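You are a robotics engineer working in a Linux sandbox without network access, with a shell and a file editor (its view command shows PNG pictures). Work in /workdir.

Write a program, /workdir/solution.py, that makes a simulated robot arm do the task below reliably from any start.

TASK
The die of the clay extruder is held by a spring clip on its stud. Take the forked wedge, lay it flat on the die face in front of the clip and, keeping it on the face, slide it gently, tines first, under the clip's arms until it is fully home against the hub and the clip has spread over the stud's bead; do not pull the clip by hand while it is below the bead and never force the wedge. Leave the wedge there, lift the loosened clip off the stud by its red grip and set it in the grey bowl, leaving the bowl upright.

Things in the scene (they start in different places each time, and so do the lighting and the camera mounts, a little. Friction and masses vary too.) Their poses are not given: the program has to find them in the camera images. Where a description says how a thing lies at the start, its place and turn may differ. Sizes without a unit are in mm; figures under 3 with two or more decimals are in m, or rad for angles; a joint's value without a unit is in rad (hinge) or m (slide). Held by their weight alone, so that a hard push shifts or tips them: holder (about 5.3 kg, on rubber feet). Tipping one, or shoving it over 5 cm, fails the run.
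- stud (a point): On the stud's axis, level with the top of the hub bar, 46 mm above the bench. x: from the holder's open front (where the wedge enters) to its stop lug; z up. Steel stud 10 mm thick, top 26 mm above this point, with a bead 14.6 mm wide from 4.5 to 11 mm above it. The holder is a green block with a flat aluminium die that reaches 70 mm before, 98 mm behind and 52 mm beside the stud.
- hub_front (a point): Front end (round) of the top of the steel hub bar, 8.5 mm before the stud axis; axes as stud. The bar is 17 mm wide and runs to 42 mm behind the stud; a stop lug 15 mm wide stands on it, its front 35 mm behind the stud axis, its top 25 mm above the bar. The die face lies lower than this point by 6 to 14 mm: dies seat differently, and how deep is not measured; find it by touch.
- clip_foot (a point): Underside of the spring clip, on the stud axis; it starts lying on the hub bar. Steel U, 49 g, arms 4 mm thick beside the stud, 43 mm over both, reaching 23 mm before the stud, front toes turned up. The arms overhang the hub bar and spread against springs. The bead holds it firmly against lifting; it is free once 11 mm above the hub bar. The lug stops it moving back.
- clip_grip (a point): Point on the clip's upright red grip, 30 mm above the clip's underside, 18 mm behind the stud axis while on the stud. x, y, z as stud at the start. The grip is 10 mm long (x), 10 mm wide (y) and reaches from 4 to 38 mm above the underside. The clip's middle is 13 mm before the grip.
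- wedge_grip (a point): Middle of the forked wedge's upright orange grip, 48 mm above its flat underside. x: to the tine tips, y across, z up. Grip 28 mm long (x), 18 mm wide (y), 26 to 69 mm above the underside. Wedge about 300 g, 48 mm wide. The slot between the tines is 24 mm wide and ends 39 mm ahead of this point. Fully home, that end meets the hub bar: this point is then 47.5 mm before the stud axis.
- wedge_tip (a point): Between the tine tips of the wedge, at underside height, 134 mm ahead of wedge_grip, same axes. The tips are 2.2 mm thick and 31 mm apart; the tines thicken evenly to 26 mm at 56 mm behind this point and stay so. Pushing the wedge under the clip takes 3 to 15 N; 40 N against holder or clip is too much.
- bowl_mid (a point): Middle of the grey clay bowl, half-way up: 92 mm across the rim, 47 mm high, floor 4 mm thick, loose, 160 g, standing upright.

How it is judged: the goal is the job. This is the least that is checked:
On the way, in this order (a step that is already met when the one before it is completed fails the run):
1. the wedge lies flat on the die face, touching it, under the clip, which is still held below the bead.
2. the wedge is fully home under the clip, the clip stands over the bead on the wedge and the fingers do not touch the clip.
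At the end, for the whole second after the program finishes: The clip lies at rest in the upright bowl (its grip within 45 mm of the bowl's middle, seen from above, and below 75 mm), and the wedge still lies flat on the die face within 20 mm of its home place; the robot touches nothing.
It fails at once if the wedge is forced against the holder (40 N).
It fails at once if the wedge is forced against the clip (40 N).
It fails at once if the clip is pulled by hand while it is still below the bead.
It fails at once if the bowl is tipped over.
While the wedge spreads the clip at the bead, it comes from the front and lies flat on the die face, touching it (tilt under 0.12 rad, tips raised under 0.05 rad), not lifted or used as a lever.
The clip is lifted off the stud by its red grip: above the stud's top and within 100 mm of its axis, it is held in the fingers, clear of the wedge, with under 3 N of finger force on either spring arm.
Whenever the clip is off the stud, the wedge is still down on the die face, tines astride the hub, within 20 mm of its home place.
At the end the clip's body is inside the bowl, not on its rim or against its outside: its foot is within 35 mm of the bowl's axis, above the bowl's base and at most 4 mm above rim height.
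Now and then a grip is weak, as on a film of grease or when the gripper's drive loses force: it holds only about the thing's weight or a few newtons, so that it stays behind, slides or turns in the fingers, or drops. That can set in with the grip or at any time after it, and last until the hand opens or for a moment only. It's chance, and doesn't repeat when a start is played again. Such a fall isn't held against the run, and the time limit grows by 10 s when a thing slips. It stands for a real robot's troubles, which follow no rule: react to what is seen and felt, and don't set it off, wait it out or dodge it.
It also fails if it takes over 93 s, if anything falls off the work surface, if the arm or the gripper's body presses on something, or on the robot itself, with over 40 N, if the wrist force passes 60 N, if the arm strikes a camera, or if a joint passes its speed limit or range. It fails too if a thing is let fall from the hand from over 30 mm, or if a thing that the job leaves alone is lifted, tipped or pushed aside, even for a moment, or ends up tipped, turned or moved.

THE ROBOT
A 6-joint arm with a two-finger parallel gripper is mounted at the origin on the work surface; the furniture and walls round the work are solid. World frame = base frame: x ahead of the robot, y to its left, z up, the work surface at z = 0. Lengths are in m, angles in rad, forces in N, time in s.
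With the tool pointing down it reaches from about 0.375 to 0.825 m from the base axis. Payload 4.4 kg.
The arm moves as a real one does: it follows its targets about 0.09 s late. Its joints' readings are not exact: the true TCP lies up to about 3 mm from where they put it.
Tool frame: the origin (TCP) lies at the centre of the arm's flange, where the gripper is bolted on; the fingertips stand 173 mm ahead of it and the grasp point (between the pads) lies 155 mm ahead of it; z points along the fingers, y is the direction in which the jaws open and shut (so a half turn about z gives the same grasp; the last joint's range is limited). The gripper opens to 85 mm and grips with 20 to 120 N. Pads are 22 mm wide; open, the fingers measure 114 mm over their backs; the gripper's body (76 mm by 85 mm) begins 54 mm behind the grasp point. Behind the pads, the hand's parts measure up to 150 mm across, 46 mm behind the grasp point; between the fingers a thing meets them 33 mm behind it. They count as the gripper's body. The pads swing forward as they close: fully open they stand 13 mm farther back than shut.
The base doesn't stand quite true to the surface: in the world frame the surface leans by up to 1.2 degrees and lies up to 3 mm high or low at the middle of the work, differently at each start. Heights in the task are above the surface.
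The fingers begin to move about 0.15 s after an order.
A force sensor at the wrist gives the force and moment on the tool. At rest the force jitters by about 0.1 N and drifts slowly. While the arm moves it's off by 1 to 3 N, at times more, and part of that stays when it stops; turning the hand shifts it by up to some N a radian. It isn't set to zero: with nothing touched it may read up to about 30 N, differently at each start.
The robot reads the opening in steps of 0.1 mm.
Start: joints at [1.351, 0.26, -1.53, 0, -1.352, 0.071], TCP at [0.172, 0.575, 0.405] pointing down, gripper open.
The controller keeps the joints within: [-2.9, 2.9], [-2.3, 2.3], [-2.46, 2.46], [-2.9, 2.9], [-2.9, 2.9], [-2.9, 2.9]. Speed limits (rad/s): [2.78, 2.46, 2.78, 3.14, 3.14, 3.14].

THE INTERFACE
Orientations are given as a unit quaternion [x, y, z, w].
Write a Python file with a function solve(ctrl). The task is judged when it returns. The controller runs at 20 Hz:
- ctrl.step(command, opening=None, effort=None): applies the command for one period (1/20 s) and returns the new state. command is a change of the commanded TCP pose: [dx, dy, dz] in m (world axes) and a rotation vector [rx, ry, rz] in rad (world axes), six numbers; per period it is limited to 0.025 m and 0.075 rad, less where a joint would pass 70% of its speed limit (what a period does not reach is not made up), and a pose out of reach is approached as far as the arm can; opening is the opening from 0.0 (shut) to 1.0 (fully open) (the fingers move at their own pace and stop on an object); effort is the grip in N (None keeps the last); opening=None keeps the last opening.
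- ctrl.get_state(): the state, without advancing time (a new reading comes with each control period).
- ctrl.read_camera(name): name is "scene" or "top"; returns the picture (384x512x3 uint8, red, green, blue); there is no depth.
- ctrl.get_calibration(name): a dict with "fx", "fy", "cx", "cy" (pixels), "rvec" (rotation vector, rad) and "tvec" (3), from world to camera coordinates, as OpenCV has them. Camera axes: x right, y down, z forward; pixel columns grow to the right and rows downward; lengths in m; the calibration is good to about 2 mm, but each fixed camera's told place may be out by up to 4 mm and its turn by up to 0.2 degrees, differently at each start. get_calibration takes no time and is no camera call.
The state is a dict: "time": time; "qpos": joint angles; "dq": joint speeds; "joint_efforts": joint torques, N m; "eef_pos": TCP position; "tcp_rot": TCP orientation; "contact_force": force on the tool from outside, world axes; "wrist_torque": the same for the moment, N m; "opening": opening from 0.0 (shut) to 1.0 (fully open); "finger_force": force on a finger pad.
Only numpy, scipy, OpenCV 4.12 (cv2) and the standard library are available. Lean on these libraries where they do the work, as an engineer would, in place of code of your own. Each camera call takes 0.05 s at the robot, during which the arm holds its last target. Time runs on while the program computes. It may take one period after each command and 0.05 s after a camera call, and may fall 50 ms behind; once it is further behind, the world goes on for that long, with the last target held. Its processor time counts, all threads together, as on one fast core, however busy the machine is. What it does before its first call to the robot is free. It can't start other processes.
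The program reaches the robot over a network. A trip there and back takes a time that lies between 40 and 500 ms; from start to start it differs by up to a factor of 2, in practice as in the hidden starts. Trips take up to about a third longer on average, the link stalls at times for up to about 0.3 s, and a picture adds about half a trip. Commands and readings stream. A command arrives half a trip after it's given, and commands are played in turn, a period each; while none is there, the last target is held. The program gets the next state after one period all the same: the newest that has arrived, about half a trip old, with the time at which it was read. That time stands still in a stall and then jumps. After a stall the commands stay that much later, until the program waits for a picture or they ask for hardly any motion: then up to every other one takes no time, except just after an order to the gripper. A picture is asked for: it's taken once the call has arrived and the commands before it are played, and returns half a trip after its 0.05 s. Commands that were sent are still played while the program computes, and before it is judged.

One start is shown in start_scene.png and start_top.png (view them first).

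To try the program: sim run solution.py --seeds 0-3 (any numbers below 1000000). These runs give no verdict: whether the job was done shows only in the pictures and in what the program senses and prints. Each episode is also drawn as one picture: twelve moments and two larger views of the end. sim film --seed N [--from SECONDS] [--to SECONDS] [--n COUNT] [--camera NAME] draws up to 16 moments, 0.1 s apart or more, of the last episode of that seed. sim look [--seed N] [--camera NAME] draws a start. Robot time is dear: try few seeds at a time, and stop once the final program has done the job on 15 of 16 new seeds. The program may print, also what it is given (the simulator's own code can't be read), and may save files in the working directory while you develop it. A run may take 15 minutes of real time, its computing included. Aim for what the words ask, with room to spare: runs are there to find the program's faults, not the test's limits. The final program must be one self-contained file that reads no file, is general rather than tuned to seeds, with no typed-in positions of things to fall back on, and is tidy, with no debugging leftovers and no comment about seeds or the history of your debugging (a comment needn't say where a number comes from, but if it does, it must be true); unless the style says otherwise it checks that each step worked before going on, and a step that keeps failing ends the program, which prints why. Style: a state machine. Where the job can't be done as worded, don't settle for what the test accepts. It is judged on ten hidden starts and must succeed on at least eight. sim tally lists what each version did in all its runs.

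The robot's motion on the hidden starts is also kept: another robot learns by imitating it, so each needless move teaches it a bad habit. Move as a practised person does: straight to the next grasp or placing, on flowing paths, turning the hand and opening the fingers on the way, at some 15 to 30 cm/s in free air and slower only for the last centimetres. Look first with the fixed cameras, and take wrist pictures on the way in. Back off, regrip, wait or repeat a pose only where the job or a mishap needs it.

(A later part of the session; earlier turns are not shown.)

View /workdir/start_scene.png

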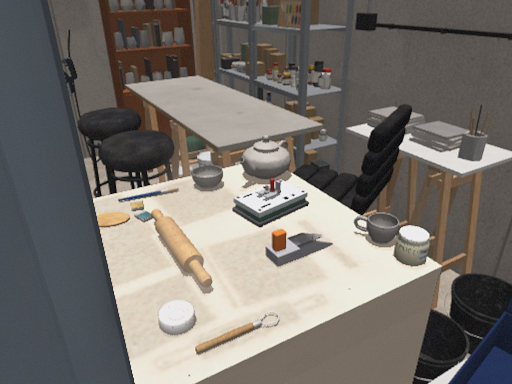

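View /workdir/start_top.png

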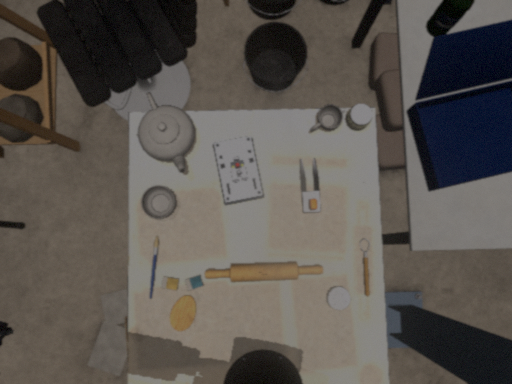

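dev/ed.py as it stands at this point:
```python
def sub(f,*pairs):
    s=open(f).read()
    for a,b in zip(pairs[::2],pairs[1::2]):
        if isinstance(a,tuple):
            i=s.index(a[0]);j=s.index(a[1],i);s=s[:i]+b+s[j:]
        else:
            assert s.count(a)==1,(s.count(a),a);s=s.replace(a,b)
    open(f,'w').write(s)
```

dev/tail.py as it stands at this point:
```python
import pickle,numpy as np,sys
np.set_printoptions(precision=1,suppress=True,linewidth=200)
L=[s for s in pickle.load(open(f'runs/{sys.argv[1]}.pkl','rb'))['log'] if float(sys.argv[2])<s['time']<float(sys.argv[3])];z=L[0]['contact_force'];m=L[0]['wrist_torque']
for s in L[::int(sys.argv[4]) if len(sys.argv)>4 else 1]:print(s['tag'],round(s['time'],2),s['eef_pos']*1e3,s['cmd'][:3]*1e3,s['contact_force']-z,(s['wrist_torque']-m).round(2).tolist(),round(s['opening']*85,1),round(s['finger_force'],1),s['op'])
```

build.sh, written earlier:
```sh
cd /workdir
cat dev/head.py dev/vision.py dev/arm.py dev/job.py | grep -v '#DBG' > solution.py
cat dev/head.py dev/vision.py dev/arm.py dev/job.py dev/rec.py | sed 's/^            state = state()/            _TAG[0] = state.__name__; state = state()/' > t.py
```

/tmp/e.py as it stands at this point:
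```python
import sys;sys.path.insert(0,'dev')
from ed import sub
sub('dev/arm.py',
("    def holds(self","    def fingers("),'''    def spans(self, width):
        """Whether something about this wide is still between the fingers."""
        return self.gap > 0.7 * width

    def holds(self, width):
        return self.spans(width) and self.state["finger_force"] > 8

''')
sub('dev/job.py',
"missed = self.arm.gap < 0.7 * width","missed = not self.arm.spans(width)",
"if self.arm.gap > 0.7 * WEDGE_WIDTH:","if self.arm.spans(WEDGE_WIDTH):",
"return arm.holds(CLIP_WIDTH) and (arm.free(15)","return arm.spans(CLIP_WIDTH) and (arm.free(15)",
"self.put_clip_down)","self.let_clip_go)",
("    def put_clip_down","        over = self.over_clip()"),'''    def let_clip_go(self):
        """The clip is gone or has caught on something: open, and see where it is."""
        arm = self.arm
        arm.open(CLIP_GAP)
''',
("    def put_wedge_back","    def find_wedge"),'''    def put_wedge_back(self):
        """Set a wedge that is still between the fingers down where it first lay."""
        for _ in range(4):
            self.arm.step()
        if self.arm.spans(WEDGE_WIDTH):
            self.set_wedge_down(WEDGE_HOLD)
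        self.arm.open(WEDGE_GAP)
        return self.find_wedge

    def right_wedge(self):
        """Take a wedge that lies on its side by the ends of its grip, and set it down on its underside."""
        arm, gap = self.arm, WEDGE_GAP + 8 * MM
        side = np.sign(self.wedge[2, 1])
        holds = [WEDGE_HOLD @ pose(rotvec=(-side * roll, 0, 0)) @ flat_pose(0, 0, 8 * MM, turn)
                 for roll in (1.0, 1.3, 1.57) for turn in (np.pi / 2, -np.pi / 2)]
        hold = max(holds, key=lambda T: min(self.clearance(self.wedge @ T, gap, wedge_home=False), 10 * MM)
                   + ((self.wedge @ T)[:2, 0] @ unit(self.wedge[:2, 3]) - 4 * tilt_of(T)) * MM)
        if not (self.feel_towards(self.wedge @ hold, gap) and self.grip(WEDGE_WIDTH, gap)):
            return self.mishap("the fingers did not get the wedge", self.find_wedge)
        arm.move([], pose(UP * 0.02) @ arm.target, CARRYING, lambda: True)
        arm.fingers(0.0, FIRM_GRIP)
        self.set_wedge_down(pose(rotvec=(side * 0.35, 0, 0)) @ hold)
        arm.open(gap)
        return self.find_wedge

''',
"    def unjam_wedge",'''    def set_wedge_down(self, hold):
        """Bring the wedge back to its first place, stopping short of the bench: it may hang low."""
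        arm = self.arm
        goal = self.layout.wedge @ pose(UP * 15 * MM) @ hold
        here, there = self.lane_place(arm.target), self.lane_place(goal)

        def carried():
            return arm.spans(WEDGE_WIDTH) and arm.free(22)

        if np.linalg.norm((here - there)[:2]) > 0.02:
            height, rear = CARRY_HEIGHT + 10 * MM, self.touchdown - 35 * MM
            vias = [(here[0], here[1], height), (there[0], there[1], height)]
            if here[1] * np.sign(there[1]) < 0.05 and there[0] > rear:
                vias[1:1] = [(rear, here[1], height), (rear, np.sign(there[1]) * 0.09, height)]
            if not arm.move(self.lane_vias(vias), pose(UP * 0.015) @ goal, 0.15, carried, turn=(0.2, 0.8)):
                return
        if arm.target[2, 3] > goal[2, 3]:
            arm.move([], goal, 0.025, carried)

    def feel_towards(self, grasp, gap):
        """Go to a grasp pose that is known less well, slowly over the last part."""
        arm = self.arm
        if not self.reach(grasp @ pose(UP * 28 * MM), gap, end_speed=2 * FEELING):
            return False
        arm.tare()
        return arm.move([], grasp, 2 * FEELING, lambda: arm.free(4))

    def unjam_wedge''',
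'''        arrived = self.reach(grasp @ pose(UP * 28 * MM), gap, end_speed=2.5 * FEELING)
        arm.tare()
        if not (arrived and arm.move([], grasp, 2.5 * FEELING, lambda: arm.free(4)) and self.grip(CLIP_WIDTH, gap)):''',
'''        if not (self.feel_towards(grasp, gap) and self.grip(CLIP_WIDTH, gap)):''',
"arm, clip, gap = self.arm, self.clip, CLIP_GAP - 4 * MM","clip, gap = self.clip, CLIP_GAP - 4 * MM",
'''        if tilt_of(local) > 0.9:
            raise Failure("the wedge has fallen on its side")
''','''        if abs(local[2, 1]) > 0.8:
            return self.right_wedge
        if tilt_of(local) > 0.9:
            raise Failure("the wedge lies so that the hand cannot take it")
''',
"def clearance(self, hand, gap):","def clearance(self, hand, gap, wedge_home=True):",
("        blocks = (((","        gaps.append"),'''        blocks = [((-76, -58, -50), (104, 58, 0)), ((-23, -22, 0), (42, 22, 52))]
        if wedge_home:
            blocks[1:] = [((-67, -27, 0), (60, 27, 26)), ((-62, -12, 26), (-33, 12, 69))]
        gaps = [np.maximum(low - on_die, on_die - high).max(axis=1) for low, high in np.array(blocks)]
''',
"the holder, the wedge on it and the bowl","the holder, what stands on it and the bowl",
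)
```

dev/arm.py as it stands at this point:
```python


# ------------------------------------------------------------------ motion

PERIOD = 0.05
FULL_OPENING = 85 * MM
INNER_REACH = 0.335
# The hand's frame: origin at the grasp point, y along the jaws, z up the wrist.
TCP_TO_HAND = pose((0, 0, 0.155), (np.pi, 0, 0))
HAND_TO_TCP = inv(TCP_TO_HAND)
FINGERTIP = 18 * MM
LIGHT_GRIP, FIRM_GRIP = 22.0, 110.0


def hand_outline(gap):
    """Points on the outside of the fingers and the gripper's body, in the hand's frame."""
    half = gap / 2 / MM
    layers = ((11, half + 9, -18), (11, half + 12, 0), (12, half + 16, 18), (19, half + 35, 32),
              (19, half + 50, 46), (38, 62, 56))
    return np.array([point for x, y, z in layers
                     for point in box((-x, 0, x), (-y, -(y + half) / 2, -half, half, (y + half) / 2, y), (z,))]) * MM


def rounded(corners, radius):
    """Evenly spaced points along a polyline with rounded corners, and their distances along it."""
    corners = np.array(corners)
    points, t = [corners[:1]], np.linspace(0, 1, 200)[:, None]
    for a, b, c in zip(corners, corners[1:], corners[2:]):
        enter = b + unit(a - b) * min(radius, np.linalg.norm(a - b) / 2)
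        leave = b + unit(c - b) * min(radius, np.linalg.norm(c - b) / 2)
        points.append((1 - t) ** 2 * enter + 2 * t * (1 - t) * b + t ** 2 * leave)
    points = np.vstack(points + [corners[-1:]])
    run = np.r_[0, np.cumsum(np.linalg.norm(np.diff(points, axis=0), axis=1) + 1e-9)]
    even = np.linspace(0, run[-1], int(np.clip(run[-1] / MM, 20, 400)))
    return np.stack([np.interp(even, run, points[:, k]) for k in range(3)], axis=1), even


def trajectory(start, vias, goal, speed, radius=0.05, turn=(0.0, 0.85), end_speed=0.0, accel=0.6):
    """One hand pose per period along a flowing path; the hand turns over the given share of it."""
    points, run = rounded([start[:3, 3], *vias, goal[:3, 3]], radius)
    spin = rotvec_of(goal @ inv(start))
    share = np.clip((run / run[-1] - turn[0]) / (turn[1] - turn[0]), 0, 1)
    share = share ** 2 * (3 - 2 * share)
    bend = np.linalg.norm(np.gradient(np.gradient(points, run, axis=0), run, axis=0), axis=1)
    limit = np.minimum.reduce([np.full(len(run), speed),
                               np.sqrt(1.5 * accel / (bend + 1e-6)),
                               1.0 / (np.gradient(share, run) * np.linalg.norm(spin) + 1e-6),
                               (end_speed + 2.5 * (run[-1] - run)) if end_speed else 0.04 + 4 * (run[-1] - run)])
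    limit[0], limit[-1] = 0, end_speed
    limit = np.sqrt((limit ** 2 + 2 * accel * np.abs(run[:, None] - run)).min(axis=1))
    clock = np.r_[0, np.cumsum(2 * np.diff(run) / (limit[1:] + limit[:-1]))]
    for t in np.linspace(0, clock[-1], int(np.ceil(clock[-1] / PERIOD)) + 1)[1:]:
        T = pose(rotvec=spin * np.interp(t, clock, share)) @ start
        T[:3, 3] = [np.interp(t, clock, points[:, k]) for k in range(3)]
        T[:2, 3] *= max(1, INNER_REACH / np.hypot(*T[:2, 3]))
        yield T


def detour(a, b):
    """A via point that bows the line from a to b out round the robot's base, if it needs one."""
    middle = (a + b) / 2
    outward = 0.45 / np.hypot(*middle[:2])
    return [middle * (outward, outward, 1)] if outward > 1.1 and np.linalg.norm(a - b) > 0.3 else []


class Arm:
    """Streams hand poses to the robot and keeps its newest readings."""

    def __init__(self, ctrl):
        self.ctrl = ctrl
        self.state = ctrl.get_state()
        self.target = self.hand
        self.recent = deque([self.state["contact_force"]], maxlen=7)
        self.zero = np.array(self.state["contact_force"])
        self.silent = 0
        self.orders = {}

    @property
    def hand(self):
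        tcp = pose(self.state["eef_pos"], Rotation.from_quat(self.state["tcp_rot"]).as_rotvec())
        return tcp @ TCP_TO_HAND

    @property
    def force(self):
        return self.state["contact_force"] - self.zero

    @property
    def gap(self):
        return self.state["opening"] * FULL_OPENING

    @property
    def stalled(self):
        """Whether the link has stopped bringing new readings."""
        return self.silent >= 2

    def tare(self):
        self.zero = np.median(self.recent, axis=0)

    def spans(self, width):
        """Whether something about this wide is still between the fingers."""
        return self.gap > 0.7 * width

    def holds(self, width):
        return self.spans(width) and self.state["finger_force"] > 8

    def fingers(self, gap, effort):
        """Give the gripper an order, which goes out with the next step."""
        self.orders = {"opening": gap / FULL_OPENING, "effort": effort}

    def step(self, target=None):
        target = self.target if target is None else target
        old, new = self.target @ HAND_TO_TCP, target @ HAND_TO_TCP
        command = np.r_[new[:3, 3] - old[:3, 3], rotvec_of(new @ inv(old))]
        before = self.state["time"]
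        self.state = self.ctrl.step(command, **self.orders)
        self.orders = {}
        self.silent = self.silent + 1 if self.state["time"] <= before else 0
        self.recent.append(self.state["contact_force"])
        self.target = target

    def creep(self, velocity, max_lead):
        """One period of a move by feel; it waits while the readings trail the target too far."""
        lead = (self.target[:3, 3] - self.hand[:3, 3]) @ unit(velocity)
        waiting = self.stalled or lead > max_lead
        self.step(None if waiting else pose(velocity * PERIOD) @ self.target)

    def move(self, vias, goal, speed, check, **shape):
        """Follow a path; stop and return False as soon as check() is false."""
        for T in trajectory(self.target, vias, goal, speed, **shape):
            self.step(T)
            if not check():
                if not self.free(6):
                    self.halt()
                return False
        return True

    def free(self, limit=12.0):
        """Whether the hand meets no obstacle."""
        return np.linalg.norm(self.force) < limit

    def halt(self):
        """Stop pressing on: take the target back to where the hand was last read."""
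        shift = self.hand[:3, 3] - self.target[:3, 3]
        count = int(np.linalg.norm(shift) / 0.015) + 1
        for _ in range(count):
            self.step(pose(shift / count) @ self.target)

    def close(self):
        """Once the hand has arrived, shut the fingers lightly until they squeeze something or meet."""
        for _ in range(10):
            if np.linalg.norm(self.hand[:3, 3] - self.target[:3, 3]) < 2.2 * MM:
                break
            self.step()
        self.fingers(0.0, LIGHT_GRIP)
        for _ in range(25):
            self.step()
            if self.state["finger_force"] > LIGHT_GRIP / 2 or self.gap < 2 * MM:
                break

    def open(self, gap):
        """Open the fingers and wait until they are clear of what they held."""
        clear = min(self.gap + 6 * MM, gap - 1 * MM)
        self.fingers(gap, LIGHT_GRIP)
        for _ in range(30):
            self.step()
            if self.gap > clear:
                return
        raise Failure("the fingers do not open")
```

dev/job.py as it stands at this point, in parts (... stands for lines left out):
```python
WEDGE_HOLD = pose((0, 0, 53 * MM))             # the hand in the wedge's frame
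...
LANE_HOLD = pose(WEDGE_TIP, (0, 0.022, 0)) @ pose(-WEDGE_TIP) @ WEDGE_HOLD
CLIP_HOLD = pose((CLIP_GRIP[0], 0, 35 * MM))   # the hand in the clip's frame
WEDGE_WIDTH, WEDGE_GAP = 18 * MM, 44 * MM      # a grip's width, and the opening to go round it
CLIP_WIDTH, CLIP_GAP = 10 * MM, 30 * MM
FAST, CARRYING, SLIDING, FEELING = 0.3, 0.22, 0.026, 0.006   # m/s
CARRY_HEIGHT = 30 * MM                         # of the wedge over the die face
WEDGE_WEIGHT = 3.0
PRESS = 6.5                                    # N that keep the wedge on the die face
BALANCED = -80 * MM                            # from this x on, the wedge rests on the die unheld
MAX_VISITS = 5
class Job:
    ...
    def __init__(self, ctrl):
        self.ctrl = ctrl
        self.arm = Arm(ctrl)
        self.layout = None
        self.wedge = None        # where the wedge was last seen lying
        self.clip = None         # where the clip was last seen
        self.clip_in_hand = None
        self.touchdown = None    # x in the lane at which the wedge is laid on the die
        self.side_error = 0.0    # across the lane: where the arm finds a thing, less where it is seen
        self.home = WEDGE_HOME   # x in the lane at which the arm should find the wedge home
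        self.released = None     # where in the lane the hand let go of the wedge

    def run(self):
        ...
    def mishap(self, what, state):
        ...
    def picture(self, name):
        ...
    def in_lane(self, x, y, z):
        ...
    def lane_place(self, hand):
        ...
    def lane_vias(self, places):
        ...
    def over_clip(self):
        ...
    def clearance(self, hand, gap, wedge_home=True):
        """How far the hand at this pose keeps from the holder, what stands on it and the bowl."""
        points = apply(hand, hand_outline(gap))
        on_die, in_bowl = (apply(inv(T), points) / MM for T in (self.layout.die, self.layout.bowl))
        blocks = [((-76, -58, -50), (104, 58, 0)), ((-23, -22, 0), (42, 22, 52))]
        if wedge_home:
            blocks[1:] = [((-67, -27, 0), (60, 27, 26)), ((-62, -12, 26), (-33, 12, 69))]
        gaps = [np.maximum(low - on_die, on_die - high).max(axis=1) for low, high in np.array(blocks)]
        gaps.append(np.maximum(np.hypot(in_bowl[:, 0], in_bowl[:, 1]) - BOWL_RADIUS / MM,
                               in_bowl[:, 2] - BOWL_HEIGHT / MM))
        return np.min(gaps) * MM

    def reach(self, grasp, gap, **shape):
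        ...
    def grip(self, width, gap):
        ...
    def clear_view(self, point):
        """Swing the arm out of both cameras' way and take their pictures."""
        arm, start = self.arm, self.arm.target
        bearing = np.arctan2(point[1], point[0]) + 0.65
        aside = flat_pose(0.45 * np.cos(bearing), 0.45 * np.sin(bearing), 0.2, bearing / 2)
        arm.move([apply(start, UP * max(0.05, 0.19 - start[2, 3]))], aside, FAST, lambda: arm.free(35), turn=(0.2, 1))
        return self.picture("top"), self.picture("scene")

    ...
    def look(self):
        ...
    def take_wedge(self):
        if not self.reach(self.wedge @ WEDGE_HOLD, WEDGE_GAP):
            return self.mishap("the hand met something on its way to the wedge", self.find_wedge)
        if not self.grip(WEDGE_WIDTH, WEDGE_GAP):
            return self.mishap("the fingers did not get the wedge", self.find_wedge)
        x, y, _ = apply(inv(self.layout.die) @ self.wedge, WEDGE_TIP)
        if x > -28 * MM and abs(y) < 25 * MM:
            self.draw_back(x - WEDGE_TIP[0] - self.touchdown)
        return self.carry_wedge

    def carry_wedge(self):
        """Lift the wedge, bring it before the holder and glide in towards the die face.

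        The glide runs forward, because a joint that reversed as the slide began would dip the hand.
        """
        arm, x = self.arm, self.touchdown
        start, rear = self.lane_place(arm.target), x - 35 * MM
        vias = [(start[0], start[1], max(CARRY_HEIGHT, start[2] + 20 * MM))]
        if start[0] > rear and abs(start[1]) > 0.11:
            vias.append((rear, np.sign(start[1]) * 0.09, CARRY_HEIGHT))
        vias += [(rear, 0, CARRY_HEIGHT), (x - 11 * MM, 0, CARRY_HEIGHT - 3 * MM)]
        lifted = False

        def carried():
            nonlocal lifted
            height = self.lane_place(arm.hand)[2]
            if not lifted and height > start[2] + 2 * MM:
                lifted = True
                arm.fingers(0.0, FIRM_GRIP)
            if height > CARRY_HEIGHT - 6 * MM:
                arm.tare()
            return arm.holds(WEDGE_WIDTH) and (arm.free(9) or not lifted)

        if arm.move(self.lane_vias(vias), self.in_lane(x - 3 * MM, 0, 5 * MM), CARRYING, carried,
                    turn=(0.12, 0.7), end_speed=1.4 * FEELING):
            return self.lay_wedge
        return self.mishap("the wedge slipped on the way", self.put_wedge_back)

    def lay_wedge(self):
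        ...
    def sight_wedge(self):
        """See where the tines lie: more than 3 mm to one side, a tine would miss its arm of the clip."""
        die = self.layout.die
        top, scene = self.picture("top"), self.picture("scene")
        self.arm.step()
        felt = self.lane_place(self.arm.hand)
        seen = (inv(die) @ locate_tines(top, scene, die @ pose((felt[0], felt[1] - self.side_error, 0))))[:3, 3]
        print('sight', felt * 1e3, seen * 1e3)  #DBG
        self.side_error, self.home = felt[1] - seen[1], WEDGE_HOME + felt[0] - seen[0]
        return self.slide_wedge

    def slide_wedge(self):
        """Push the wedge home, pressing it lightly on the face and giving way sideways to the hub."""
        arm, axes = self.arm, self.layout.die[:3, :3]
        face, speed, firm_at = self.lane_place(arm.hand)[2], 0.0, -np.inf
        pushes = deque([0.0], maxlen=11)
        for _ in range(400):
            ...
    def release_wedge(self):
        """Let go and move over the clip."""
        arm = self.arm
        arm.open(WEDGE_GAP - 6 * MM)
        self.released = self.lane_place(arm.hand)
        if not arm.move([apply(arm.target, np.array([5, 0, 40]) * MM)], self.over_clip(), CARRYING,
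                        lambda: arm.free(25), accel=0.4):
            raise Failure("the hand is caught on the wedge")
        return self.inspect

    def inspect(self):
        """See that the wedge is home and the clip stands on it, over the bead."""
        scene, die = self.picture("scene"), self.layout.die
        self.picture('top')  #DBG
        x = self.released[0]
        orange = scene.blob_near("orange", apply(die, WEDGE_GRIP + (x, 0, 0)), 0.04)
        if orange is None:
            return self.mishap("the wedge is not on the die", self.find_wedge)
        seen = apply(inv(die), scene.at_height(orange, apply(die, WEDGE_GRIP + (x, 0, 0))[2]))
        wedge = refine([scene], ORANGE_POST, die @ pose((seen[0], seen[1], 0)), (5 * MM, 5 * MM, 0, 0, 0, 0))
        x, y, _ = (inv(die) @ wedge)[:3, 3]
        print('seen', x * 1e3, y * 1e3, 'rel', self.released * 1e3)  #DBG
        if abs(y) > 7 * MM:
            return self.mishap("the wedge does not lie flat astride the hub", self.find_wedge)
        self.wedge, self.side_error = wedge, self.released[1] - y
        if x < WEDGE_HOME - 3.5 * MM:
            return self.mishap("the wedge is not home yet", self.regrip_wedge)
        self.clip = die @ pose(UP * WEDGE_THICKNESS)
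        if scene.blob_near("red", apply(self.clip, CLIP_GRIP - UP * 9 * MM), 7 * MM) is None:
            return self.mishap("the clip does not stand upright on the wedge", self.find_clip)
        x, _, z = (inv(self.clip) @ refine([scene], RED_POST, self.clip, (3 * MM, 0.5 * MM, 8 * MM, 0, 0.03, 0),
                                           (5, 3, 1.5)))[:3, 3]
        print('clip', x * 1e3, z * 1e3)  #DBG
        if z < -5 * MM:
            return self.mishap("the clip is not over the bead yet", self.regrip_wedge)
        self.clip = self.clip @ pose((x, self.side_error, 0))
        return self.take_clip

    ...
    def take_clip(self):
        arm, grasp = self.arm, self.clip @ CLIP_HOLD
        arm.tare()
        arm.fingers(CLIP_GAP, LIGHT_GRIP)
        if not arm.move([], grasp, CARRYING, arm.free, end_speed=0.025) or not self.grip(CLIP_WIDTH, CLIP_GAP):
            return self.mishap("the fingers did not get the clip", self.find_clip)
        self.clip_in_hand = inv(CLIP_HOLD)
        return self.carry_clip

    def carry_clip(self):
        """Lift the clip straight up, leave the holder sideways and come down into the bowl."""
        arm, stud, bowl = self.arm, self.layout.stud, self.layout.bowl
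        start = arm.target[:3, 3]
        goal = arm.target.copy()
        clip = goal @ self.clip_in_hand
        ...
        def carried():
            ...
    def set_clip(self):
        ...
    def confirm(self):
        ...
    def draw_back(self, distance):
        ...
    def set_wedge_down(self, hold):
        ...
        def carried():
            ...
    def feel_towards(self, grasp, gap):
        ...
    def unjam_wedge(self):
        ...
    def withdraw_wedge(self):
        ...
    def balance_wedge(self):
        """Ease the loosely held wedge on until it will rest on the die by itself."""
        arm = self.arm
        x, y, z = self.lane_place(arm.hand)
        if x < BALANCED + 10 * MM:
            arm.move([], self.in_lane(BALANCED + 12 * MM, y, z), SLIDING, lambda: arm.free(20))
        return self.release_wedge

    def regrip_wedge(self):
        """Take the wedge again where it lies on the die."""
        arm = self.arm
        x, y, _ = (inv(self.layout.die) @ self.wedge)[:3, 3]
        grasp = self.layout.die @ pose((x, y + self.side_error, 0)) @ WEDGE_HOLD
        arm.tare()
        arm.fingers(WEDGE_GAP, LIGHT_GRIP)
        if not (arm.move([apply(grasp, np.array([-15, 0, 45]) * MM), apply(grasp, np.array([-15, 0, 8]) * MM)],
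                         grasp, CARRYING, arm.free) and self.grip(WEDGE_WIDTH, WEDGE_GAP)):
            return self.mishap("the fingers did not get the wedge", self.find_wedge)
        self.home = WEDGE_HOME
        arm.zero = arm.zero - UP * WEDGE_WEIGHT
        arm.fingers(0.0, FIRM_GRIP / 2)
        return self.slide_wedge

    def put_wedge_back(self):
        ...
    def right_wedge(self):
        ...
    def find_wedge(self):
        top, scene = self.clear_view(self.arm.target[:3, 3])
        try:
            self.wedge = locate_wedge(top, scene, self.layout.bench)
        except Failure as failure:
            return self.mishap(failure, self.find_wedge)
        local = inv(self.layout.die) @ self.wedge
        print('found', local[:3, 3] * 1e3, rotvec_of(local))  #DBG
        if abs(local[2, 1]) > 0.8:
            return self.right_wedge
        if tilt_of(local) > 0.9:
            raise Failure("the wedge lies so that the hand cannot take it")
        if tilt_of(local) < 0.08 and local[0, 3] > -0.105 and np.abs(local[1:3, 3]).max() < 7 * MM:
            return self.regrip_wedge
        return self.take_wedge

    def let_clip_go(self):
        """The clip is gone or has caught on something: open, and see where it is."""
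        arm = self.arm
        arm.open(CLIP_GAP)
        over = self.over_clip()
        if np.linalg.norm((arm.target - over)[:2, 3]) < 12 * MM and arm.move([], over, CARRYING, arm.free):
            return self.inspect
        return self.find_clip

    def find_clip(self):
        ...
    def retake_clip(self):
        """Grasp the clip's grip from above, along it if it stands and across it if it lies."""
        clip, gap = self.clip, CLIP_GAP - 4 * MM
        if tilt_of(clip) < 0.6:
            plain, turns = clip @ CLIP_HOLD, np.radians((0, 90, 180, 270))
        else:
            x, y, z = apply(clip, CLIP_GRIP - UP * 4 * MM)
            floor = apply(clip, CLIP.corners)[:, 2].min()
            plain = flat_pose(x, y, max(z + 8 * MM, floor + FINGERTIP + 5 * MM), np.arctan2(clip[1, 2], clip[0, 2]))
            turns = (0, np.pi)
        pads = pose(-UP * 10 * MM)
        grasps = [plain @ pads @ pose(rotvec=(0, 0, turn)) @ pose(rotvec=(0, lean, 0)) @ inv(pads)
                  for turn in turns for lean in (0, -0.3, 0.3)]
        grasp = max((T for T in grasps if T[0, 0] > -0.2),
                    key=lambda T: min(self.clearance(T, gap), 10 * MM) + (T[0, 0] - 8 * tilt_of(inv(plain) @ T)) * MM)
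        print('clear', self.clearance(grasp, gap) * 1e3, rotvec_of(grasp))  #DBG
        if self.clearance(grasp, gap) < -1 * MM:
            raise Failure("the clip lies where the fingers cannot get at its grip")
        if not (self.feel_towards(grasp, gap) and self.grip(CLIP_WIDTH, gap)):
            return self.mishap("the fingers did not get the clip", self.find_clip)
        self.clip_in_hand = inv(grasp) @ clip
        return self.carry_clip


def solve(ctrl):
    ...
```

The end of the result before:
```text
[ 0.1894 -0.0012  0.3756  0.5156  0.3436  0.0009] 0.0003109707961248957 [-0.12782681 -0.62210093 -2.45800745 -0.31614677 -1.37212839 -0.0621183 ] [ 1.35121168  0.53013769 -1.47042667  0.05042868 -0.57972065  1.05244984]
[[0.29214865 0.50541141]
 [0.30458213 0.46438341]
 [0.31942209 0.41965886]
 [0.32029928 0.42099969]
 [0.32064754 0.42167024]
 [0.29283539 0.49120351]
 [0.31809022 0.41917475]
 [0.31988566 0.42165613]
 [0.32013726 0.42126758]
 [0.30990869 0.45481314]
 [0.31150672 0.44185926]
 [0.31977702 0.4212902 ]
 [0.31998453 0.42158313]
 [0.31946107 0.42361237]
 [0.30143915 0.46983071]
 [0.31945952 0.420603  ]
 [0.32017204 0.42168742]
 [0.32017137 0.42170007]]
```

```bash
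cd /workdir; cat > /tmp/e.py <<'E'
import sys;sys.path.insert(0,'dev')
from ed import sub
sub('dev/arm.py',
"INNER_REACH = 0.335\n","# The elbow folds only so far: the wrist must keep this distance from the shoulder.\nSHOULDER_HEIGHT, HAND_TO_WRIST, INNER_REACH = 0.344, 0.344, 0.348\n",
"def rounded(corners",'''def reach_shortfall(hand):
    """The outward shift that this hand pose needs to be within the arm's inner reach."""
    wrist = apply(hand, UP * HAND_TO_WRIST)
    needed = np.sqrt(max(INNER_REACH ** 2 - (wrist[2] - SHOULDER_HEIGHT) ** 2, 0))
    return unit(wrist * (1, 1, 0)) * max(needed - np.hypot(*wrist[:2]), 0)


def rounded(corners''',
"        T[:2, 3] *= max(1, INNER_REACH / np.hypot(*T[:2, 3]))\n        yield T","        yield pose(reach_shortfall(T)) @ T")
sub('dev/job.py',
'''turn=(0.2, 1))
        return self.picture("top"), self.picture("scene")''','''turn=(0.2, 1))
        return self.picture("top"), self.picture("scene")''',
"        self.wedge, self.side_error = wedge, self.released[1] - y\n","        self.wedge = wedge\n",
"x = self.released[0]","x = (inv(die) @ self.wedge)[0, 3]",
"        self.released = self.lane_place(arm.hand)\n","        self.wedge = self.layout.die @ pose((self.lane_place(arm.hand)[0], 0, 0))\n",
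"        self.released = None     # where in the lane the hand let go of the wedge\n","",
", 'rel', self.released * 1e3)",")",
'home yet", self.regrip_wedge','home yet", self.nudge_wedge','bead yet", self.regrip_wedge','bead yet", self.nudge_wedge',"            return self.regrip_wedge","            return self.nudge_wedge",
("    def regrip_wedge","    def put_wedge_back"),'''    def nudge_wedge(self):
        """Push a wedge that rests on the die the rest of the way, with shut fingers behind its grip."""
        arm, die = self.arm, self.layout.die
        x, y, _ = (inv(die) @ self.wedge)[:3, 3]
        behind = 25 * MM
        start = die @ pose((x - behind - 12 * MM, y / 2 + self.side_error, 4 * MM)) @ WEDGE_HOLD
        arm.tare()
        if not arm.move([], pose(UP * 0.042) @ start, CARRYING, arm.free, accel=0.4):
            return self.mishap("the hand met something on its way to the wedge", self.find_wedge)
        arm.fingers(3 * MM, LIGHT_GRIP)
        if not arm.move([], start, CARRYING, arm.free, end_speed=2 * FEELING):
            return self.mishap("the hand met something on its way to the wedge", self.find_wedge)
        arm.tare()
        for _ in range(300):
            to_go = WEDGE_HOME - behind - apply(inv(die), arm.hand[:3, 3])[0]
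            if -arm.force @ die[:3, 0] > (4.5 if to_go < 8 * MM else 18) or to_go < -8 * MM:
                break
            speed = np.clip(1.2 * (to_go - 6 * MM), 0.8 * FEELING, 0.018)
            arm.creep(die[:3, 0] * speed, 7 * MM + 0.3 * speed)
        print('nudged', to_go * 1e3, arm.force)  #DBG
        self.wedge = die @ pose((WEDGE_HOME - max(to_go, 0), y, 0))
        back = apply(arm.target, np.array([-6, 0, 0]) * MM)
        arm.move([back, back + UP * 0.05], self.over_clip(), CARRYING, lambda: arm.free(30), accel=0.4)
        return self.inspect

''',
("    def right_wedge","    def find_wedge"),'''    def right_wedge(self):
        """Take a fallen wedge as the hand can get at it, and set it down on its underside."""
        arm, wedge, gap = self.arm, self.wedge, WEDGE_GAP
        if abs(wedge[2, 1]) > 0.8:
            # On its side: take the grip by its ends, and set the wedge down so that it tips upright.
            side, gap = np.sign(wedge[2, 1]), gap + 8 * MM
            holds = [WEDGE_HOLD @ pose(rotvec=(-side * roll, 0, 0)) @ flat_pose(0, 0, 8 * MM, turn)
                     for roll in (1.0, 1.3, 1.57) for turn in (np.pi / 2, -np.pi / 2)]
            lean = pose(rotvec=(side * 0.35, 0, 0))
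        else:
            holds = [pose(UP * 3 * MM) @ WEDGE_HOLD @ pose(rotvec=(0, pitch, 0)) for pitch in (0.15, 0.3, 0.45, 0.6)]
            lean = np.eye(4)

        def merit(hold):
            grasp = wedge @ hold
            room = min(self.clearance(grasp, gap, wedge_home=False), 10 * MM) - np.linalg.norm(reach_shortfall(grasp))
            return room + (grasp[:2, 0] @ unit(grasp[:2, 3]) - 4 * tilt_of(hold)) * MM

        hold = max(holds, key=merit)
        if not (self.feel_towards(wedge @ hold, gap) and self.grip(WEDGE_WIDTH, gap)):
            return self.mishap("the fingers did not get the wedge", self.find_wedge)
        self.leave_lane()
        arm.fingers(0.0, FIRM_GRIP)
        self.set_wedge_down(lean @ hold)
        arm.open(gap)
        return self.find_wedge

''',
'''        x, y, _ = apply(inv(self.layout.die) @ self.wedge, WEDGE_TIP)
        if x > -28 * MM and abs(y) < 25 * MM:
            self.draw_back(x - WEDGE_TIP[0] - self.touchdown)
''',"        self.leave_lane()\n",
"    def set_wedge_down",'''    def leave_lane(self):
        """If the tines of the wedge just taken are under the clip, draw them out."""
        x, y, z = apply(inv(self.layout.die) @ self.wedge, WEDGE_TIP)
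        if x > -28 * MM and abs(y) < 25 * MM and z < 16 * MM:
            self.draw_back(x + 30 * MM)

    def set_wedge_down''',
'''        if abs(local[2, 1]) > 0.8:
            return self.right_wedge
        if tilt_of(local) > 0.9:
            raise Failure("the wedge lies so that the hand cannot take it")
''','''        if tilt_of(local) > 0.9 and abs(local[2, 1]) <= 0.8:
            raise Failure("the wedge lies so that the hand cannot take it")
        if tilt_of(local) > 0.9 or np.linalg.norm(reach_shortfall(self.wedge @ WEDGE_HOLD)) > 1 * MM:
            return self.right_wedge
''',
"[:2, 3]) < 12 * MM and","[:2, 3]) < 45 * MM and",
"key=lambda T: min(self.clearance(T, gap), 10 * MM) + (T[0, 0] - 8 * tilt_of(inv(plain) @ T)) * MM)",
"key=lambda T: self.room_for(T, gap) + (T[0, 0] - 8 * tilt_of(inv(plain) @ T)) * MM)",
"print('clear', self.clearance(grasp, gap)","print('clear', self.room_for(grasp, gap)","if self.clearance(grasp, gap) < -1","if self.room_for(grasp, gap) < -1",
'''            room = min(self.clearance(grasp, gap, wedge_home=False), 10 * MM) - np.linalg.norm(reach_shortfall(grasp))
            return room + (grasp''','''            room = self.room_for(grasp, gap, wedge_home=False)
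            return room + (grasp''',
"def clearance(self","def room_for(self",
'"""How far the hand at this pose keeps from the holder, what stands on it and the bowl."""','"""Up to 10 mm, how clear the hand keeps of holder, wedge and bowl; less if it is out of reach."""',
"return np.min(gaps) * MM","return min(np.min(gaps), 10) * MM - np.linalg.norm(reach_shortfall(hand))",
)
E
python3 /tmp/e.py; sh dev/build.sh; cat dev/inj.py >> t.py; cat >> t.py <<'E'
_PLAN={'35949':('carry_wedge',30,26,6),'11900':('carry_wedge',27,26,6),'50261':('slide_wedge',66,18.1,200),'91814':('carry_clip',17,16,5)}
E
sim run t.py --seeds 1,8,5,6
```

```text
seed 1: stopped at 6.12 s: the force at the wrist passed 60 N (6.12 s, 0.38 s of it while the program computed)
  peaks (forces smoothed over 0.04 s; joint_speed as a share of its limit): {'wrist_N': 60.19, 'joint_speed': 0.33}
  printed:
    key 35949
    INJECT ('carry_wedge', 30, 26, 6) 5.4583
    5.8 s: the wedge slipped on the way
seed 8: stopped at 18.79 s: the force at the wrist passed 60 N (18.79 s, 1.45 s of it while the program computed)
  peaks (forces smoothed over 0.04 s; joint_speed as a share of its limit): {'wrist_N': 67.13, 'joint_speed': 0.34}
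  printed:
    key 11900
    INJECT ('carry_wedge', 27, 26, 6) 5.2083
    5.5 s: the wedge slipped on the way
    found [-130.48   58.67  -35.72] [-0.    0.    0.45]
    12.2 s: the wedge slipped on the way
    found [-139.46   66.64  -35.72] [-0.    0.    0.29]
    18.4 s: the wedge slipped on the way
seed 5: ran (30.03 s, 0.42 s of it while the program computed)
  peaks (forces smoothed over 0.04 s; joint_speed as a share of its limit): {'wrist_N': 16.77, 'joint_speed': 0.24}
  printed:
    key 50261
    touch [-165.82    0.17   -0.68] -33.0
    sight [-164.86    0.13   -1.86] [-165.53    1.79   -0.  ]
    INJECT ('slide_wedge', 66, 18.1, 200) 11.4667
    11.8 s: the wedge slipped in the fingers
    seen -86.98593452916758 1.4176231443187235
    14.0 s: the wedge is not home yet
    nudged 0.3534573295870258 [-5.58  0.87  5.82]
    seen -46.35007638518196 -0.03937147445200878
    clip 0.4153800301451849 -2.863230011962946
    set -0.9699722872306207 [ 0.01 -0.66  1.98]
    done: the clip is in the bowl
seed 6: ran (33.32 s, 0.59 s of it while the program computed)
  peaks (forces smoothed over 0.04 s; joint_speed as a share of its limit): {'wrist_N': 14.91, 'joint_speed': 0.35}
  printed:
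    key 91814
    touch [-166.28    0.21    0.14] -33.0
    sight [-165.71    0.22   -0.71] [-164.12    0.91    0.  ]
    home [-48.74  -0.56  -1.14]
    seen -47.42379703548338 1.5045319634006264
    clip -0.09100527366923128 -1.2481169772706746
    INJECT ('carry_clip', 17, 16, 5) 18.0417
    18.7 s: the clip slipped or caught on the way
    found clip [ -12.94 -105.61  -31.61] [-0.03  0.   -0.17]
    clear 10.0 [-0.03  0.   -0.17]
    set -1.4302625137856269 [ 0.07 -0.65  1.36]
    done: the clip is in the bowl
seed 1 drawn, picture: /workdir/pics/film_39_1.png
seed 5 drawn, picture: /workdir/pics/film_39_5.png
seed 6 drawn, picture: /workdir/pics/film_39_6.png
seed 8 drawn, picture: /workdir/pics/film_39_8.png
4 run
```

```bash
cd /workdir; python3 dev/tail.py 35949 5.4 7;  python3 dev/tail.py 11900 11.3 12.8; python3 dev/tail.py 11900 17.5 19; sim film --seed 8 --from 11.4 --to 13 --n 8
```

View /workdir/pics/film_39_8.png

```text
carry_wedge 5.41 [344.  161.  283.9] [ -3.3 -10.4  -0.1] [0. 0. 0.] [0.0, 0.0, 0.0] 16.6 108.5 None
carry_wedge 5.46 [339.3 151.2 283.8] [ -2.4 -10.6  -0.1] [0.6 0.4 1. ] [0.0, 0.0, 0.0] 16.6 108.5 None
carry_wedge 5.51 [334.8 141.3 283.7] [ -1.5 -10.8  -0.1] [0.6 0.4 1.3] [0.0, 0.03, 0.0] 16.6 108.4 0.3058823529411765
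carry_wedge 5.56 [330.9 131.3 283.8] [ -0.4 -11.   -0.1] [1.7 0.3 1.5] [0.01, 0.03, 0.01] 16.6 108.4 None
carry_wedge 5.61 [327.8 120.9 283.9] [  0.6 -10.9  -0.1] [0.3 1.  0.8] [-0.01, 0.05, 0.0] 16.6 108.4 None
carry_wedge 5.65 [325.8 112.1 284.1] [  1.7 -10.8  -0.1] [1.  0.6 0.3] [-0.0, 0.05, 0.01] 16.6 108.4 None
carry_wedge 5.71 [324.4  99.6 284.4] [  2.6 -10.5  -0.2] [-0.2  0.2 -0.1] [-0.01, 0.05, 0.0] 16.6 108.4 None
carry_wedge 5.76 [324.3  88.7 284.7] [ 2.8 -9.3 -0.2] [-0.1  0.8  3.3] [-0.01, -0.02, -0.0] 22.5 0.0 None
put_wedge_back 5.81 [325.4  78.  284.9] [0. 0. 0.] [1.9 5.5 1.3] [1.88, -0.61, -0.2] 25.9 5.6 0.0
put_wedge_back 5.86 [327.4  67.3 285.1] [0. 0. 0.] [1.6 0.4 4.4] [0.02, -0.09, -0.0] 26.0 0.0 None
put_wedge_back 5.91 [329.2  57.2 284.6] [0. 0. 0.] [ 0.5 -0.3  3.5] [-0.09, -0.09, 0.0] 26.0 0.0 None
put_wedge_back 5.96 [330.1  50.3 283.5] [0. 0. 0.] [ 0.5 -1.3  3.3] [-0.1, -0.08, 0.0] 26.0 0.0 None
put_wedge_back 6.0 [330.4  47.6 282.5] [ 0.  -0.   0.9] [ 0.4 -0.7  4.6] [0.08, -0.09, -0.0] 26.0 0.4 None
put_wedge_back 6.05 [330.3  46.9 281.2] [ 0.  -0.   2.1] [1.1 0.8 4.7] [0.13, -0.06, 0.0] 21.3 0.4 None
take_wedge 11.33 [378.7  42.5 207.5] [0. 0. 0.] [0. 0. 0.] [0.0, 0.0, 0.0] 29.6 0.0 None
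take_wedge 11.39 [378.7  42.5 207.5] [0. 0. 0.] [ 0.1 -0.  -0.1] [0.0, 0.01, 0.0] 20.8 0.0 None
take_wedge 11.43 [378.8  42.5 207.5] [0. 0. 0.] [1.5 0.5 9.5] [0.2, -0.31, -0.0] 17.7 24.1 None
carry_wedge 11.49 [378.8  42.5 207.5] [ 0.  -0.   0.9] [2.2 0.1 9.3] [0.18, -0.28, -0.0] 17.7 24.1 None
carry_wedge 11.54 [378.8  42.5 207.5] [ 0.  -0.   2.1] [2.  0.2 9.2] [0.19, -0.29, 0.0] 17.7 24.1 None
carry_wedge 11.59 [378.8  42.5 207.5] [ 0.1 -0.   3.7] [1.8 0.2 9.3] [0.19, -0.29, 0.0] 17.7 24.1 None
carry_wedge 11.63 [378.7  42.5 207.5] [ 0.1 -0.   5.1] [ 0.2  0.3 -1. ] [0.04, 0.04, 0.0] 17.7 22.5 None
carry_wedge 11.69 [378.7  42.5 207.5] [ 0.1 -0.   6.6] [ 0.1  0.3 -0.6] [0.08, 0.02, 0.0] 17.7 22.5 None
carry_wedge 11.74 [378.7  42.5 207.5] [0.2 0.  8.1] [ 0.2  0.2 -0.8] [0.08, 0.01, 0.01] 17.7 22.5 None
carry_wedge 11.78 [378.7  42.5 207.5] [0.3 0.  9.5] [-0.2  0.2 -2. ] [0.05, 0.08, 0.01] 17.7 22.3 None
carry_wedge 11.84 [378.8  42.5 208.2] [-0.3 -0.9  9.4] [ 1.5  0.3 -2.1] [0.05, -0.14, 0.0] 17.7 21.9 None
carry_wedge 11.88 [377.9  42.3 209.5] [-1.3 -2.4  7.5] [ 0.9  0.2 -2.1] [0.03, -0.1, -0.01] 17.7 21.5 None
carry_wedge 11.94 [375.8  41.8 213.2] [-2.2 -3.7  5.9] [ 0.6  0.2 -3.1] [-0.02, -0.05, 0.0] 17.6 21.5 0.0
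carry_wedge 11.99 [374.2  41.5 218. ] [-2.9 -4.7  4.2] [ 0.2  0.4 -3. ] [-0.03, -0.03, 0.01] 17.6 21.5 None
carry_wedge 12.03 [373.2  41.3 223.6] [-3.4 -5.3  2.8] [ 0.4  0.5 -3.1] [0.01, -0.01, 0.03] 17.5 21.5 None
carry_wedge 12.09 [372.9  41.2 233.9] [-3.8 -5.9  1.7] [ 0.2  0.9 -3.2] [0.06, 0.04, 0.03] 17.2 21.5 None
carry_wedge 12.14 [373.3  41.3 244. ] [-4.4 -6.7  0.8] [-0.9  1.6 -3.9] [0.1, -0.05, 0.02] 13.2 83.3 None
carry_wedge 12.19 [373.7  40.8 253.9] [-5.  -7.5  0.1] [-0.3  1.   0.2] [0.09, -0.02, 0.0] 5.0 0.0 None
put_wedge_back 12.24 [373.2  38.6 262.2] [0. 0. 0.] [0.  0.7 1.1] [0.09, -0.05, -0.0] 0.2 0.0 None
put_wedge_back 12.29 [372.1  34.9 269. ] [0. 0. 0.] [0.1 1.2 1.4] [0.08, 0.0, -0.0] 0.0 0.0 None
put_wedge_back 12.33 [371.2  31.1 273.8] [0. 0. 0.] [-0.   2.5  1.3] [0.09, -0.04, 0.0] 0.0 0.0 None
put_wedge_back 12.39 [368.7  24.5 278.2] [0. 0. 0.] [1.2 0.9 1.1] [0.1, -0.06, -0.0] 0.0 0.0 None
put_wedge_back 12.43 [365.7  19.  279.6] [0. 0. 0.] [0.6 1.  1.3] [0.11, -0.05, 0.0] 0.0 0.0 0.5176470588235293
put_wedge_back 12.48 [361.4  12.4 279.7] [0. 0. 0.] [0.2 0.4 1.1] [0.02, 0.01, -0.0] 0.0 0.0 None
put_wedge_back 12.54 [357.6   7.8 279.1] [0. 0. 0.] [-0.6  0.6 -0.3] [0.03, 0.02, -0.01] 0.0 0.0 None
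put_wedge_back 12.58 [356.2   6.6 278.7] [0. 0. 0.] [-0.8  0.4 -0.1] [0.06, 0.02, 0.01] 0.0 0.0 None
put_wedge_back 12.64 [355.8   6.4 278.3] [0. 0. 0.] [0.2 1.3 0.5] [0.1, -0.04, -0.01] 0.0 0.0 None
put_wedge_back 12.68 [355.7   6.4 277.8] [0. 0. 0.] [-0.1  1.3  0.6] [0.09, -0.04, 0.0] 0.0 0.0 None
put_wedge_back 12.73 [355.3   6.4 276.5] [0. 0. 0.] [0.2 1.3 0.1] [0.1, -0.02, -0.0] 0.0 0.0 None
put_wedge_back 12.78 [355.    6.3 275.4] [0. 0. 0.] [-0.   1.4  0.1] [0.1, -0.03, -0.01] 1.4 0.0 None
take_wedge 17.55 [368.7  48.2 207.8] [0. 0. 0.] [0. 0. 0.] [0.0, 0.0, 0.0] 44.0 0.0 None
take_wedge 17.6 [368.7  48.4 207.8] [0. 0. 0.] [ 0.  -0.  -0.1] [-0.0, -0.0, -0.01] 44.0 0.0 None
take_wedge 17.6 [368.7  48.4 207.8] [0. 0. 0.] [ 0.  -0.  -0.1] [-0.0, -0.0, -0.01] 44.0 0.0 None
take_wedge 17.6 [368.7  48.4 207.8] [0. 0. 0.] [ 0.  -0.  -0.1] [-0.0, -0.0, -0.01] 44.0 0.0 None
take_wedge 17.75 [368.6  48.7 207.7] [0. 0. 0.] [ 0.2 -0.1 -0.5] [-0.01, -0.01, -0.0] 30.8 0.0 None
take_wedge 17.8 [368.6  48.8 207.7] [0. 0. 0.] [ 0.2  0.1 -0.3] [-0.0, -0.01, -0.01] 23.3 0.0 None
take_wedge 17.84 [368.6  48.8 207.7] [0. 0. 0.] [-2.7  5.8 10.2] [1.0, 0.46, 0.04] 17.7 28.3 None
carry_wedge 17.9 [368.6  48.8 207.7] [ 0.  -0.   0.9] [0.5 0.2 6.4] [0.2, -0.03, 0.0] 17.7 27.3 None
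carry_wedge 17.95 [368.6  48.8 207.7] [ 0.  -0.   2.1] [ 0.5 -0.1  6.3] [0.21, -0.03, 0.01] 17.7 27.3 None
carry_wedge 17.99 [368.6  48.8 207.7] [ 0.1 -0.   3.7] [0.5 0.  6.4] [0.2, -0.03, 0.01] 17.7 27.3 None
carry_wedge 18.05 [368.6  48.8 207.7] [ 0.1 -0.   5.2] [0.6 0.  6.4] [0.19, -0.03, 0.01] 17.7 27.3 None
carry_wedge 18.1 [368.6  48.8 207.8] [ 0.1 -0.   6.7] [0.6 0.1 6.1] [0.2, -0.03, 0.01] 17.7 27.3 None
carry_wedge 18.13 [368.6  48.8 207.7] [0.2 0.  8.1] [0.4 0.2 4.2] [0.2, -0.02, 0.01] 17.7 27.1 None
carry_wedge 18.2 [368.5  48.8 208.4] [0.3 0.  9.6] [ 1.7  0.1 -3.7] [0.02, -0.15, 0.0] 17.7 26.0 None
carry_wedge 18.25 [367.3  48.5 210.2] [-0.1 -1.1  9.4] [14.1 -0.5 -6.3] [-0.12, -2.89, -0.15] 17.7 25.4 None
carry_wedge 18.29 [366.4  48.2 212.9] [ -0.5   0.3 -14. ] [15.1  0.2 -6.2] [-0.06, -3.0, -0.17] 17.7 25.5 0.0
carry_wedge 18.35 [364.7  47.9 218.6] [ -0.5   0.3 -14. ] [12.   0.4 -5.6] [0.03, -2.73, -0.17] 17.7 25.7 None
carry_wedge 18.4 [363.9  47.7 225.9] [ -0.5   0.3 -14. ] [12.2 -0.  -5.3] [-0.02, -2.57, -0.17] 17.7 25.6 None
put_wedge_back 18.45 [363.8  47.6 235.1] [0. 0. 0.] [-0.1 -0.9 -2.3] [-0.09, 0.04, -0.02] 16.6 108.7 None
put_wedge_back 18.49 [365.4  48.1 241.9] [0. 0. 0.] [ 2.   0.3 -0.9] [0.05, -0.21, 0.0] 16.6 108.6 None
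put_wedge_back 18.54 [368.6  48.8 244.2] [0. 0. 0.] [-2.1 -0.5 -0.6] [-0.06, 0.36, 0.01] 16.6 108.6 None
put_wedge_back 18.6 [373.5  50.1 239. ] [0. 0. 0.] [ 4.1  1.5 -0.1] [0.1, -0.35, -0.0] 16.6 108.7 None
put_wedge_back 18.65 [373.6  50.1 229.2] [ 0.  -0.   0.9] [ 3.9  1.3 -3.1] [0.06, -0.25, -0.0] 16.6 108.7 None
put_wedge_back 18.69 [370.9  49.4 220.7] [ 0.  -0.   2.1] [ 0.8  0.2 -4.7] [-0.03, 0.09, -0.0] 16.6 108.6 None
put_wedge_back 18.74 [367.4  48.5 212.4] [ 0.1 -0.   3.7] [-1.  -0.7 -5.4] [-0.07, 0.22, -0.01] 16.6 108.6 None
picture: /workdir/pics/part_5_8.png
```

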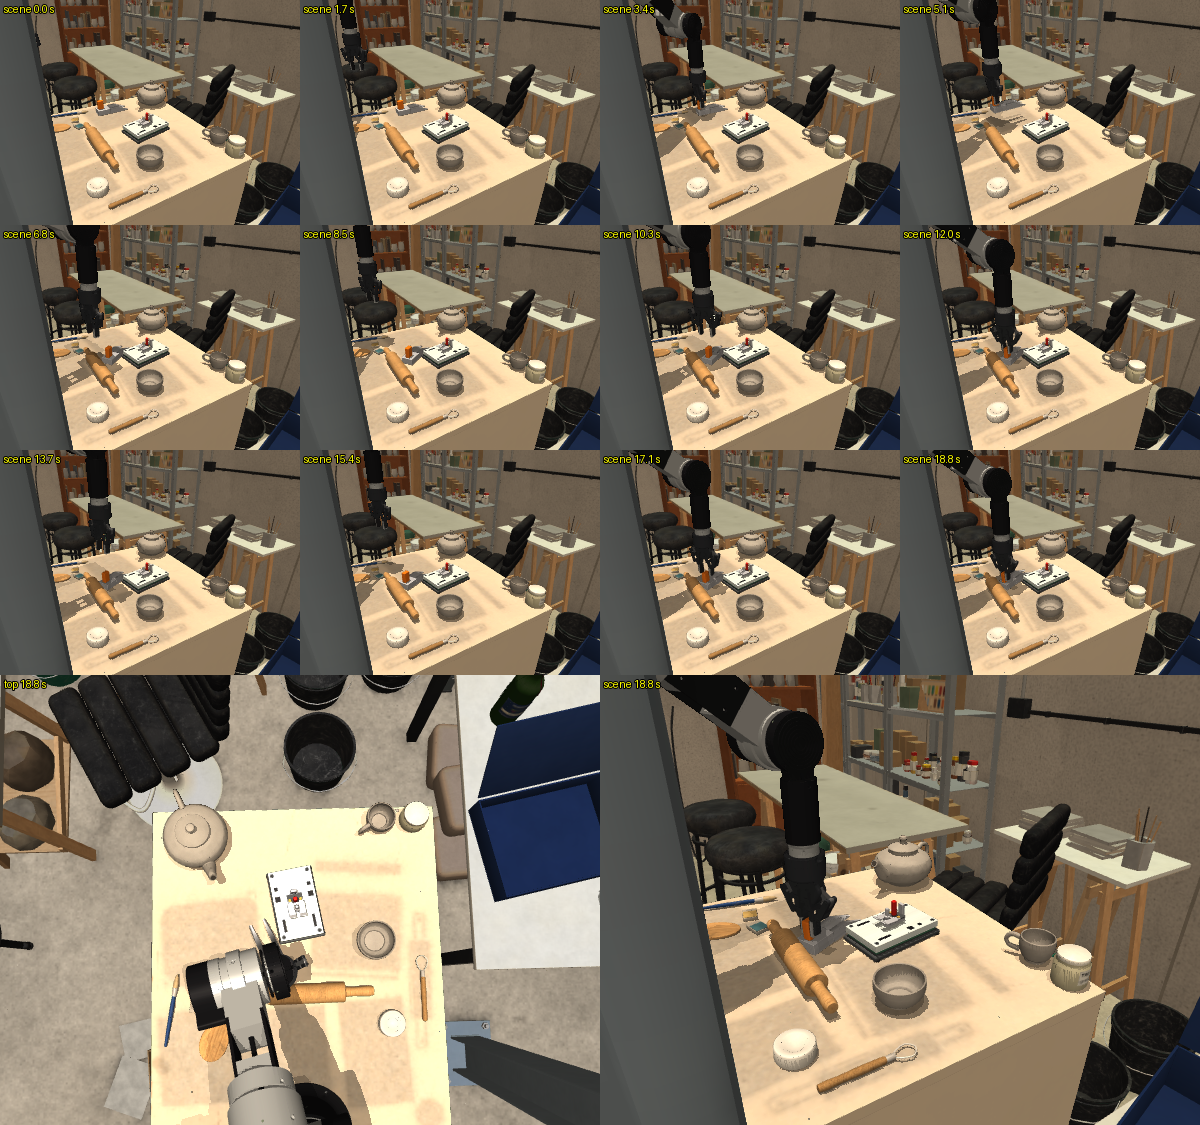

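```bash
cd /workdir; cat > /tmp/e.py <<'E'
import sys;sys.path.insert(0,'dev')
from ed import sub
sub('dev/arm.py',
'"""Stop pressing on: take the target back to where the hand was last read."""','"""Stop pressing on: take the target back to where the hand was last read, but never down."""',
"        count = int(np.linalg.norm(shift)","        shift[2] = max(shift[2], 0)\n        count = int(np.linalg.norm(shift)")
sub('dev/job.py',
("        lifted = False\n","        if arm.move(self.lane_vias(vias), self.in_lane"),'''        lifted = aloft = False

        def carried():
            nonlocal lifted, aloft
            height = self.lane_place(arm.hand)[2]
            if not lifted and height > start[2] + 2 * MM:
                lifted = True
                arm.fingers(0.0, FIRM_GRIP)
            if height > CARRY_HEIGHT - 6 * MM:
                aloft = True
                arm.tare()
            return arm.holds(WEDGE_WIDTH) and arm.free(9 if aloft else 30)

''')
E
python3 /tmp/e.py; sh dev/build.sh; cat dev/inj.py >> t.py; cat >> t.py <<'E'
_PLAN={'35949':('carry_wedge',30,20,4),'11900':('carry_wedge',27,20,4),'29759':('carry_wedge',22,19,1),'42875':('carry_wedge',36,20,4)}
E
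sim run t.py --seeds 1,8,2,0
```

```text
seed 1: stopped at 5.98 s: the force at the wrist passed 60 N (5.98 s, 0.38 s of it while the program computed)
  peaks (forces smoothed over 0.04 s; joint_speed as a share of its limit): {'wrist_N': 64.22, 'joint_speed': 0.33}
  printed:
    key 35949
    INJECT ('carry_wedge', 30, 20, 4) 5.4583
    5.8 s: the wedge slipped on the way
seed 8: ran (45.35 s, 1.38 s of it while the program computed)
  peaks (forces smoothed over 0.04 s; joint_speed as a share of its limit): {'wrist_N': 18.39, 'joint_speed': 0.7}
  printed:
    key 11900
    INJECT ('carry_wedge', 27, 20, 4) 5.2167
    5.5 s: the wedge slipped on the way
    found [-147.31    0.03   -9.83] [1.42 0.75 0.77]
    found [-48.41 254.92 -35.72] [-0.   0.  -0.2]
    touch [-150.4    -2.14    0.79] -20.35965626147504
    sight [-149.27   -2.19   -0.67] [-151.04   -0.69    0.  ]
    home [-45.67  -3.9   -0.74]
    seen -47.146018572982676 -2.927021874540983
    clip -1.2877558255279808 -1.0987123477569498
    set 2.506347826887148 [ 0.37 -0.86  1.37]
    done: the clip is in the bowl
seed 2: ran (41.43 s, 1.34 s of it while the program computed)
  peaks (forces smoothed over 0.04 s; joint_speed as a share of its limit): {'wrist_N': 19.52, 'joint_speed': 0.31}
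  printed:
    key 29759
    5.7 s: the wedge slipped on the way
    found [ -86.57 -308.82  -36.02] [-0.    0.    0.42]
    INJECT ('carry_wedge', 22, 19, 1) 12.2583
    12.5 s: the wedge slipped on the way
    found [ -82.45 -308.13  -36.02] [-0.   -0.    0.39]
    touch [-165.72    0.31   -1.13] -33.0
    sight [-164.83    0.41   -2.16] [-166.52    3.48   -0.  ]
    home [-46.05  -3.2   -2.  ]
    seen -47.49598681224943 1.6967024404406506
    clip 0.36227675875177834 -1.800159827882529
    set -4.317908908040749 [-0.57  0.16  1.65]
    done: the clip is in the bowl
seed 0: ran (41.53 s, 1.43 s of it while the program computed)
  peaks (forces smoothed over 0.04 s; joint_speed as a share of its limit): {'wrist_N': 21.31, 'joint_speed': 0.51}
  printed:
    key 42875
    5.6 s: the wedge slipped on the way
    found [ -62.8  -263.68  -34.46] [-0.    0.    0.99]
    INJECT ('carry_wedge', 36, 20, 4) 12.425
    12.7 s: the wedge slipped on the way
    found [-120.52 -120.48  -34.46] [-0.   -0.    0.25]
    touch [-166.67    0.29   -0.03] -33.0
    sight [-165.49    0.51   -1.33] [-165.88    0.89    0.  ]
    home [-47.79  -0.67  -1.13]
    seen -47.710997538369995 -0.7668276460557621
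    clip 0.734512111470409 -1.3001376499856416
    32.5 s: the clip slipped or caught on the way
    seen -47.67225923577328 -0.7327635609102323
    clip 0.6344449284913511 -2.4126652636031407
    set -3.8276651027528836 [0.48 0.79 1.31]
    done: the clip is in the bowl
seed 0 drawn, picture: /workdir/pics/film_43_0.png
seed 1 drawn, picture: /workdir/pics/film_43_1.png
seed 2 drawn, picture: /workdir/pics/film_43_2.png
seed 8 drawn, picture: /workdir/pics/film_43_8.png
4 run
```

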